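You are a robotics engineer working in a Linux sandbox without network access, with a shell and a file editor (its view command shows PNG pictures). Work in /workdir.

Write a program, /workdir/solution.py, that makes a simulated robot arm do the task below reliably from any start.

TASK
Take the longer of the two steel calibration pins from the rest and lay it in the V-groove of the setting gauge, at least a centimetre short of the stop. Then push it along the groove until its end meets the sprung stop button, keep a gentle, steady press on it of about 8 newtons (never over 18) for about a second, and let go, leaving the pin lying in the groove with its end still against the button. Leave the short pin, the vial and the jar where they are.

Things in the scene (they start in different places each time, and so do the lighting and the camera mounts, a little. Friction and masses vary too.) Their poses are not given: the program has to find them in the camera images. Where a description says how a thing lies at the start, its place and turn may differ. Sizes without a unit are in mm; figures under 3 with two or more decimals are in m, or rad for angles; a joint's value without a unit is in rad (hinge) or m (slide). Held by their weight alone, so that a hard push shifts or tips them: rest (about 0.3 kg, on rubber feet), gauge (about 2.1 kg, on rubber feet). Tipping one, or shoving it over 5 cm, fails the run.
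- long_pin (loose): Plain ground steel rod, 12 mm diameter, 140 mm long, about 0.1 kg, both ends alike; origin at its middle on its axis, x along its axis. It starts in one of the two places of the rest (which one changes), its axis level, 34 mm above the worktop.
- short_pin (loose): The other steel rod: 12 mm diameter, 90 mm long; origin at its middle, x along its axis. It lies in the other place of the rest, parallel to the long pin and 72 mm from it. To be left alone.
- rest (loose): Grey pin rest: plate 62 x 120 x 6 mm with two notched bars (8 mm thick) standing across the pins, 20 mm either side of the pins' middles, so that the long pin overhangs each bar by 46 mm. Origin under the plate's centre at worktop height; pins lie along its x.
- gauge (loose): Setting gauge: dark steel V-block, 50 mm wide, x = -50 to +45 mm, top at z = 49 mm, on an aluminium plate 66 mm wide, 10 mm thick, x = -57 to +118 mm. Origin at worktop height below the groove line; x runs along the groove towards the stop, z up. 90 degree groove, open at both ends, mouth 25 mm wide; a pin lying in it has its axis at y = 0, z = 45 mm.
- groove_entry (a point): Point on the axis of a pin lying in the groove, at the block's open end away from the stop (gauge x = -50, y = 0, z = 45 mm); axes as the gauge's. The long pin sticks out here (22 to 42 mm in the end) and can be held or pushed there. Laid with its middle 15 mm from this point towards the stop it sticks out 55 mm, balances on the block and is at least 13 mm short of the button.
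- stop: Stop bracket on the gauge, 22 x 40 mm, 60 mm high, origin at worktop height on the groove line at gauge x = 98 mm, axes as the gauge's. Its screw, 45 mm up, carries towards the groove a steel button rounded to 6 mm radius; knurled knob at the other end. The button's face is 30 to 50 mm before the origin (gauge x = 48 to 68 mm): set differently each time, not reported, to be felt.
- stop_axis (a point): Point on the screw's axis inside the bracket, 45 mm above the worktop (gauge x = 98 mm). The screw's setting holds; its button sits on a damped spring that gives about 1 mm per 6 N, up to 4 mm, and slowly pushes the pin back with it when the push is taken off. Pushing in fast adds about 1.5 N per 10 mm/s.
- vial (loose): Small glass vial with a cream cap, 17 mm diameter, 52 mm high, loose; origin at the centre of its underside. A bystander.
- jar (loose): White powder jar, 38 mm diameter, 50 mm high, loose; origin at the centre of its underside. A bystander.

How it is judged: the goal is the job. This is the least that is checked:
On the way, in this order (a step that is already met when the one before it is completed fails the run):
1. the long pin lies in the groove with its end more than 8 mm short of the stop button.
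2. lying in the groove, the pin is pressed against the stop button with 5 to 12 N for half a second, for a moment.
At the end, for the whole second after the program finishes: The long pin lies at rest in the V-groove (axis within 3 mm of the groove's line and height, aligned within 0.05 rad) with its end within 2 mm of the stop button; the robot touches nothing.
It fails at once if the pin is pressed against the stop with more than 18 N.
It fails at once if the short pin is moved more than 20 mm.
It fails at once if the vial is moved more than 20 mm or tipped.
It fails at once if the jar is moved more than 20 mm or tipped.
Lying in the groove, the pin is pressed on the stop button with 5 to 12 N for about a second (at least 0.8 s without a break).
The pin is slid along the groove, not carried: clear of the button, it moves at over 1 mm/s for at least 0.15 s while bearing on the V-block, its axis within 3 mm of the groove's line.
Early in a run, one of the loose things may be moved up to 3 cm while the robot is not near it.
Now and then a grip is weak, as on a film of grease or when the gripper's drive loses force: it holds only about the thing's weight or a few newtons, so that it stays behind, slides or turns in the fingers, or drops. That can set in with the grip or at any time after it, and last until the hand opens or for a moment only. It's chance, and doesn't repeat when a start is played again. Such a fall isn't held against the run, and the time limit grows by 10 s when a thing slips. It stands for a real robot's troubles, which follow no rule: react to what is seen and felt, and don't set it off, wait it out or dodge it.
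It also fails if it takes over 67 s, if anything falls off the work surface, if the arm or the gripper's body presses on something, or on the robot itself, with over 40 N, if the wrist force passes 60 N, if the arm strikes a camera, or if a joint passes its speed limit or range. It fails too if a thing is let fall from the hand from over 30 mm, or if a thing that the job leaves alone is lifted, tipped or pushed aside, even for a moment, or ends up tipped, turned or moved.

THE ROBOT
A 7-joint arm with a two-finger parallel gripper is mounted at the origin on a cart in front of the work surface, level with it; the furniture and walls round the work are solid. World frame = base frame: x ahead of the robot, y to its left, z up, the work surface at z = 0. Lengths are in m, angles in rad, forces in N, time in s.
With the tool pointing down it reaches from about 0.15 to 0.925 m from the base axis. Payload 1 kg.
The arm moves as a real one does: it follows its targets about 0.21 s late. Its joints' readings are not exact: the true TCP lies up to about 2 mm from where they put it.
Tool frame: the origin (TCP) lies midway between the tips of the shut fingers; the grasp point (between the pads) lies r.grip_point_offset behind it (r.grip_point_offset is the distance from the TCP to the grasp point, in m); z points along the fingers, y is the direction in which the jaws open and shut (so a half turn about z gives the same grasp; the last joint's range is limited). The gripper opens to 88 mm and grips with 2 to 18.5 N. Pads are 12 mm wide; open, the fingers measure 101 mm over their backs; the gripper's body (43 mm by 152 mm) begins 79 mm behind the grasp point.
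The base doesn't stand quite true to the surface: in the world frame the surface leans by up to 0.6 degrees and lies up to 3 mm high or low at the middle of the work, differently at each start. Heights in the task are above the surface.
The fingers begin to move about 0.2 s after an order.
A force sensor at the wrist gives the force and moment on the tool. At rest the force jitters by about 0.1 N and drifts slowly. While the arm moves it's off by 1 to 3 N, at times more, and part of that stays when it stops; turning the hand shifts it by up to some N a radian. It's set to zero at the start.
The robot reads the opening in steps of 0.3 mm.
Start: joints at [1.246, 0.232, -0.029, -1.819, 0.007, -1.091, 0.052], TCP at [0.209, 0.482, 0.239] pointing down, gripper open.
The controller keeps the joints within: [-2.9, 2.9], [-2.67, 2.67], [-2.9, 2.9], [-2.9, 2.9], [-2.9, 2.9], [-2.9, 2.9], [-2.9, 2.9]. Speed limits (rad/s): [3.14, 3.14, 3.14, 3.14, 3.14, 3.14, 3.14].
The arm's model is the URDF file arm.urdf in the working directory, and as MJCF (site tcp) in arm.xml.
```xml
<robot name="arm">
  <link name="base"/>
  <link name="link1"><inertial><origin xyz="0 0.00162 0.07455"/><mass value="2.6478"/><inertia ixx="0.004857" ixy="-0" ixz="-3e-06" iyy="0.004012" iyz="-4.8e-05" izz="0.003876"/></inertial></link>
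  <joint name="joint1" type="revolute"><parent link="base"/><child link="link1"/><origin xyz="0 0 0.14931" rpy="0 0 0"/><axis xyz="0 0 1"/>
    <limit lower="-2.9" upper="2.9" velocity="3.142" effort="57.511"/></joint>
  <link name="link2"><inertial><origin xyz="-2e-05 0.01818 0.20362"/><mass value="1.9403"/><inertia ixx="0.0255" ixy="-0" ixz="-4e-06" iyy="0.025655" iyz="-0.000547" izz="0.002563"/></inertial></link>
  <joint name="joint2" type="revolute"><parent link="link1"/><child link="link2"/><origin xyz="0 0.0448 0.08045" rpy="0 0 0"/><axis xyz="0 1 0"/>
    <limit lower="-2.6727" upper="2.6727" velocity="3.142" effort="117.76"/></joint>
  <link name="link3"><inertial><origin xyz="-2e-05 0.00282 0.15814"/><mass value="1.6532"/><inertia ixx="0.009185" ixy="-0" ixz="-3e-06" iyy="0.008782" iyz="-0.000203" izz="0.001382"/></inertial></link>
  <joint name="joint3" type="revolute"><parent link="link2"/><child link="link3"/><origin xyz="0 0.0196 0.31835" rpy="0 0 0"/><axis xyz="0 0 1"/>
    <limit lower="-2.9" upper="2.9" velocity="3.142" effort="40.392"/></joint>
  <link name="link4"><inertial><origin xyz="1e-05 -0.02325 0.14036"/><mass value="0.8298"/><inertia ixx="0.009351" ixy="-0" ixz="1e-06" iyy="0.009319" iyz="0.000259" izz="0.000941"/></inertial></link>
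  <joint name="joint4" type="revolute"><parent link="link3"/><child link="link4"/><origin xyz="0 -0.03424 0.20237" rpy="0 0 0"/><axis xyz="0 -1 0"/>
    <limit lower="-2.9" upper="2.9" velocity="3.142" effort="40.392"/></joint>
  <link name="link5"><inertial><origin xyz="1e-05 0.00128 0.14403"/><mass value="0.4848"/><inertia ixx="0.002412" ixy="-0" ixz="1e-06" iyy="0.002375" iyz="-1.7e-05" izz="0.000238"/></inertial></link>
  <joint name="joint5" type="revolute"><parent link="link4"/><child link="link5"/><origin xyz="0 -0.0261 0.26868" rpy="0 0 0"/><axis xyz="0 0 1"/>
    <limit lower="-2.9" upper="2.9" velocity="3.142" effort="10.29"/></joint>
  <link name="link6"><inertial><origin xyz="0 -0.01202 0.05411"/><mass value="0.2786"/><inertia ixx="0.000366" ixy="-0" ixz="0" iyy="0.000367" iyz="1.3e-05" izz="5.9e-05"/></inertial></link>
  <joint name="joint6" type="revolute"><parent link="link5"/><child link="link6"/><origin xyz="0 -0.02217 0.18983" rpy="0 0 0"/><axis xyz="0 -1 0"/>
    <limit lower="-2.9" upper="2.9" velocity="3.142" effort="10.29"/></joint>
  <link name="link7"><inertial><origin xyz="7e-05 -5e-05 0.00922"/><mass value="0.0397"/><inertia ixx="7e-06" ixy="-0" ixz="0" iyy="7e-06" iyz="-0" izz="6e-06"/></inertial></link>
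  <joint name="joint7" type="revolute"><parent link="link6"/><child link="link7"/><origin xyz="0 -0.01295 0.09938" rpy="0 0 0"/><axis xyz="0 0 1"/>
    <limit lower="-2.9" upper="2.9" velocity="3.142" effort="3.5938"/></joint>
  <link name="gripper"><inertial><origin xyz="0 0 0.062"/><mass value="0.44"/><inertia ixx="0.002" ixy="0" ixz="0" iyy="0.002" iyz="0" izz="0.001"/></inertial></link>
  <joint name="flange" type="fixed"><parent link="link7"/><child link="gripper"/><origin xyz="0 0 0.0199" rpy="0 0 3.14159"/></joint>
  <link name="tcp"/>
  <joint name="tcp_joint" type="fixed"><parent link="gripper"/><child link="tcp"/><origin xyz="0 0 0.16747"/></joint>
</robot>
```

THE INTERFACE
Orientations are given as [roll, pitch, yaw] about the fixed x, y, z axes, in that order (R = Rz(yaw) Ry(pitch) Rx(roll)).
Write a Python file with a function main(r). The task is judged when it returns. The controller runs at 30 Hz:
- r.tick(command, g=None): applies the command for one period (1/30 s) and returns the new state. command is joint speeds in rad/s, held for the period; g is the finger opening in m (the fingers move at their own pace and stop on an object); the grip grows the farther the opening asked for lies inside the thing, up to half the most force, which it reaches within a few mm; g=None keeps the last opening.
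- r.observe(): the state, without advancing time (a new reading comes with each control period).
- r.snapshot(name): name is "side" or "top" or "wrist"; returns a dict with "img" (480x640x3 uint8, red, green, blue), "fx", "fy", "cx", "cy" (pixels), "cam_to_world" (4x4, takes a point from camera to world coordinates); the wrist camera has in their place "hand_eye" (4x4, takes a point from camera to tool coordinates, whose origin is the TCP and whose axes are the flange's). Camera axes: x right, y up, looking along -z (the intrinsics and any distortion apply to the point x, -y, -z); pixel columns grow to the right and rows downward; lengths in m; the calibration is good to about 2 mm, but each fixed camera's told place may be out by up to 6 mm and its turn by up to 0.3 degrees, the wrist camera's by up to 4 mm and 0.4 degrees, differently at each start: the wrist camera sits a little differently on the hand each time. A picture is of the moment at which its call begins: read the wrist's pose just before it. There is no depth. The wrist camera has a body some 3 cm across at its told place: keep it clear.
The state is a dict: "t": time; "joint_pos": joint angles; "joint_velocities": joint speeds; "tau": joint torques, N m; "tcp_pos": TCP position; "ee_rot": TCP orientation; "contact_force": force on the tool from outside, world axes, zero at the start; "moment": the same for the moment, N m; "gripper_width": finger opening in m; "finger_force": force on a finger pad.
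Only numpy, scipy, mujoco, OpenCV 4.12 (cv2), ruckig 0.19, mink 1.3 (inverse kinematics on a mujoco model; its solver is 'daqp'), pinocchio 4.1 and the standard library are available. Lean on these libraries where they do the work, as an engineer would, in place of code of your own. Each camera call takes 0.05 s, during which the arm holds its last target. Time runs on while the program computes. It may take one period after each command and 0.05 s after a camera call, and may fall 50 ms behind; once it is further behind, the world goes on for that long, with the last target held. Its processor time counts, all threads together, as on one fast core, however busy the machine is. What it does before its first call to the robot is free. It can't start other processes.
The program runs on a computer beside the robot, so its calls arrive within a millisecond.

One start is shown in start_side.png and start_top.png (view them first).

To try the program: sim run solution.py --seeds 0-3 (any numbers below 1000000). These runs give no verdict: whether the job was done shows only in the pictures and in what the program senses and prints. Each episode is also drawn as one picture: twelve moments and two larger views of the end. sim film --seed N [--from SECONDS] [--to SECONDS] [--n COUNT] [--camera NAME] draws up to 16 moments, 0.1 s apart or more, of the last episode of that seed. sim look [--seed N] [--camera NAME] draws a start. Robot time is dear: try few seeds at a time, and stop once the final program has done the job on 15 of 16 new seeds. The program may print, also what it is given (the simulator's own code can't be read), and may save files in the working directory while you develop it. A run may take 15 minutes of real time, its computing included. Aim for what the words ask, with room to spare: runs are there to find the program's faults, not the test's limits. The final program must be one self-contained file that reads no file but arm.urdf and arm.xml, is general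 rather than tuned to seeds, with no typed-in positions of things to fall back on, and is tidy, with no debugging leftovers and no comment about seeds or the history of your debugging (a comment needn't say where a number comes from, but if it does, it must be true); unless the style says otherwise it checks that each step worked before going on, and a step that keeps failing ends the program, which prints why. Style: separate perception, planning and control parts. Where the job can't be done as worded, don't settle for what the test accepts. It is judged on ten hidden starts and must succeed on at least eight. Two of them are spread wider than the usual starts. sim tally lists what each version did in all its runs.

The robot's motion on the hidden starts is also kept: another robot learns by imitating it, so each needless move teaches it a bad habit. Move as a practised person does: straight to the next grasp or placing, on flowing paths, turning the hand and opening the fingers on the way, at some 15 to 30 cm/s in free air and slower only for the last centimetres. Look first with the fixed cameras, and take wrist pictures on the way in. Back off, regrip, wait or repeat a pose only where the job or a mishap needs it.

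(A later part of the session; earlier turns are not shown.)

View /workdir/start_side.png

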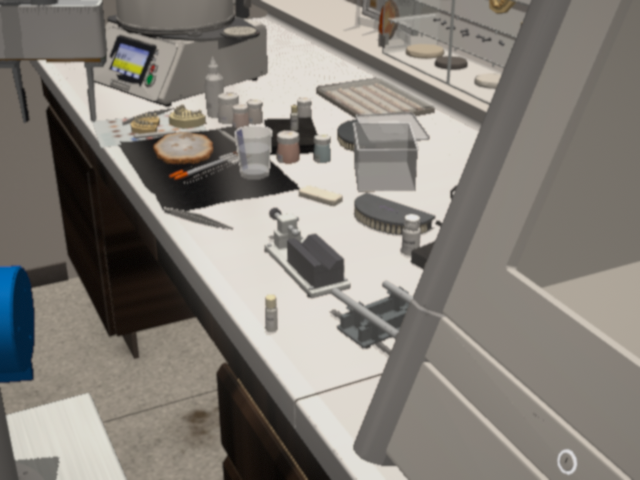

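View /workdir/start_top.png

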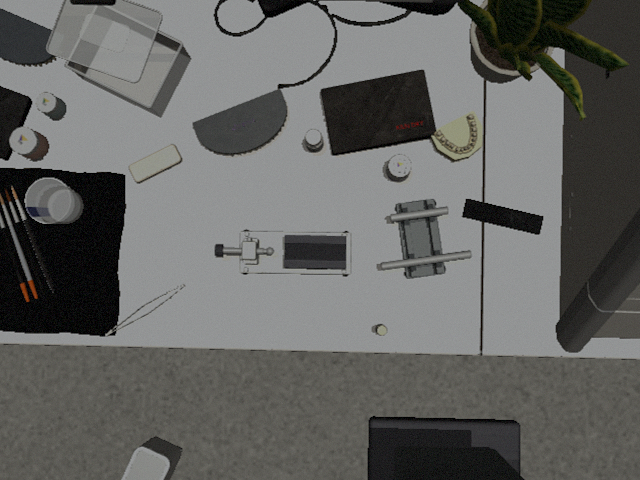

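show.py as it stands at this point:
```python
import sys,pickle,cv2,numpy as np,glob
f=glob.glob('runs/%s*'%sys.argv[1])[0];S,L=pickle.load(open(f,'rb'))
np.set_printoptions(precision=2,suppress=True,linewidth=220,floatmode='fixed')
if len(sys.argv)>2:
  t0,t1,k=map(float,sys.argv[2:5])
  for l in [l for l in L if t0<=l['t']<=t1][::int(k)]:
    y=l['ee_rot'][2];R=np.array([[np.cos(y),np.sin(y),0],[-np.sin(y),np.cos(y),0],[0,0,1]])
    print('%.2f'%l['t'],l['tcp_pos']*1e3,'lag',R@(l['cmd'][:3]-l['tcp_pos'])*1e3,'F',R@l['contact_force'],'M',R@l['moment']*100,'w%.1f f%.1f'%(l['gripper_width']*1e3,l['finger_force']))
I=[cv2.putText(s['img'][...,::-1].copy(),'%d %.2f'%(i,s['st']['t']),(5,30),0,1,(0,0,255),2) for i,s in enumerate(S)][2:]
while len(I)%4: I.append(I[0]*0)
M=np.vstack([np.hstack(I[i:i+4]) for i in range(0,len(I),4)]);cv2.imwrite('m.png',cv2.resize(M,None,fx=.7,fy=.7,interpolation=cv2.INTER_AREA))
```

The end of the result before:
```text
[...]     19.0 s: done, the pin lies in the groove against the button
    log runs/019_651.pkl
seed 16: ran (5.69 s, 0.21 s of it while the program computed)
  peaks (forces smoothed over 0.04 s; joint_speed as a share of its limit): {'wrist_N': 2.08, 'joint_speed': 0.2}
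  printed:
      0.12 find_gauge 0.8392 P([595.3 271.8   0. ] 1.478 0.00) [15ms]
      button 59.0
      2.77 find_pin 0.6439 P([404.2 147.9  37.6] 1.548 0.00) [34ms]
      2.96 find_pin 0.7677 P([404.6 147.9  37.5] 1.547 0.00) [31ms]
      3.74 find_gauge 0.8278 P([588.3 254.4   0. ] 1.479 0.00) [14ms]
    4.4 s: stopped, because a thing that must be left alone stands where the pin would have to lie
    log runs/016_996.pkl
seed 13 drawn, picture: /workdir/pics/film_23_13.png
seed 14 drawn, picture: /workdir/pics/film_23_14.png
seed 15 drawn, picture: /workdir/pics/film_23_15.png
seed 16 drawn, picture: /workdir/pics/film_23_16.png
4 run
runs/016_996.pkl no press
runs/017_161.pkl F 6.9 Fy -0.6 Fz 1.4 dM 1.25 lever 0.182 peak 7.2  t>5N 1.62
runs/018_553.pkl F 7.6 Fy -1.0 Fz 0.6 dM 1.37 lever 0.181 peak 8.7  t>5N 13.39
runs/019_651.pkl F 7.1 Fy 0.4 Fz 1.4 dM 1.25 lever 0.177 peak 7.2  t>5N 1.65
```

```bash
cd /workdir; python3 show.py 018 5 7.6 3; cp m.png m0.png; python3 show.py 019; cp m.png m1.png; python3 - <<'E'
import pickle,cv2,numpy as np
S,L=pickle.load(open('runs/016_996.pkl','rb'))
cv2.imwrite('m.png',np.hstack([cv2.resize(s['img'][100:350,250:520,::-1],None,fx=3,fy=3,interpolation=cv2.INTER_CUBIC) for s in S if s['name']=='top']))
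E
```

View /workdir/m0.png

View /workdir/m1.png

View /workdir/m.png

```text
5.03 [526.83 173.91  65.02] lag [ 23.97 -10.61   0.30] F [-0.20  0.57 -1.46] M [ 1.87  4.36 -0.17] w11.6 f4.0
5.17 [528.78 190.01  66.69] lag [ 27.02 -10.48  -1.37] F [-0.24 -0.38 -0.98] M [-0.45  1.65  0.80] w11.9 f3.4
5.33 [530.72 211.83  66.78] lag [26.27 -8.37 -1.28] F [-2.25  0.76  2.10] M [ 5.39 63.50  1.66] w11.9 f3.4
5.42 [535.26 220.35  69.06] lag [ 6.09  3.32 -3.25] F [-8.71  0.36  7.64] M [ 15.03 158.75   8.36] w11.9 f9.5
5.53 [536.07 222.54  69.50] lag [-10.85   9.82  -3.39] F [-4.79 -0.25  4.56] M [16.26 90.07  8.62] w12.1 f9.5
5.62 [533.46 218.43  67.59] lag [-7.65  6.26 -1.45] F [-1.98 -0.66  0.34] M [-3.07 30.19 -0.68] w11.9 f5.3
5.72 [530.78 215.04  66.35] lag [-5.21  2.73 -0.21] F [-0.13 -0.43 -0.80] M [-1.11  0.81 -0.47] w11.9 f3.1
5.95 [530.08 211.49  66.46] lag [-2.79  2.63 -0.32] F [ 0.00 -0.17 -0.71] M [-0.26 -1.56 -0.50] w11.9 f3.4
6.05 [529.71 210.64  66.60] lag [-3.11  9.93 -0.46] F [-0.30 -0.56 -0.65] M [-3.10 -0.76 -0.82] w11.9 f3.4
6.15 [526.30 209.15  66.61] lag [-3.20 16.07 -0.47] F [ 0.38 -0.59 -1.13] M [-4.11 -3.46 -0.13] w11.9 f3.4
6.25 [520.07 204.96  66.62] lag [-1.67 18.67 -0.48] F [ 0.10 -0.86 -1.05] M [-2.33 -0.02  0.06] w11.9 f3.4
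6.35 [512.18 200.72  66.73] lag [-0.63 19.70 -0.59] F [ 0.37  0.28 -0.64] M [-2.78 -0.25  0.13] w11.9 f3.4
6.45 [503.48 197.25  66.84] lag [-0.54 20.19 -0.70] F [ 0.32 -0.86 -0.73] M [-2.08 -0.32  0.01] w11.9 f3.4
6.55 [494.45 193.96  66.88] lag [-0.73 20.43 -0.74] F [ 0.08 -0.76 -0.58] M [-1.54  0.11  0.05] w11.9 f3.4
6.65 [485.31 190.62  66.86] lag [-0.91 20.52 -0.72] F [-0.00 -0.99 -0.59] M [-1.45 -0.52 -0.66] w11.9 f3.4
6.75 [476.16 187.19  66.85] lag [-1.74 17.97 -0.71] F [ 0.56 -0.59 -0.88] M [-1.20 -0.34 -0.27] w11.9 f3.4
6.85 [467.96 183.73  66.84] lag [-1.58 10.19 -0.70] F [ 0.23 -0.16 -1.45] M [0.03 0.23 0.06] w11.9 f3.4
6.95 [463.08 181.23  66.87] lag [-0.73  4.77 -1.13] F [ 0.19 -0.06 -1.12] M [0.54 0.03 0.05] w11.9 f3.4
7.05 [461.25 180.23  66.69] lag [-0.36  2.71 -5.68] F [-0.04 -0.13 -0.79] M [-0.63  0.12 -0.01] w11.9 f3.4
7.15 [460.79 179.99  65.49] lag [ -0.27   2.20 -11.47] F [-0.17 -0.51 -0.27] M [ 1.10 -0.89  1.08] w11.9 f3.5
7.25 [460.61 179.09  61.29] lag [  0.52   1.76 -14.27] F [-0.38 -0.50 -0.44] M [-0.19  1.18  0.35] w11.9 f3.2
7.35 [460.03 179.26  54.77] lag [  0.18   1.26 -14.74] F [ 0.15 -0.20  0.02] M [ 0.11  0.44 -0.48] w11.9 f3.2
7.45 [459.66 179.36  47.69] lag [ -0.02   0.94 -14.67] F [-0.03  0.09 -0.35] M [ 0.44 -0.45  0.30] w11.9 f3.1
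7.55 [459.58 179.27  40.62] lag [  0.03   0.83 -14.60] F [-0.15  0.01 -0.38] M [-0.55  0.06  0.24] w11.9 f3.1
```

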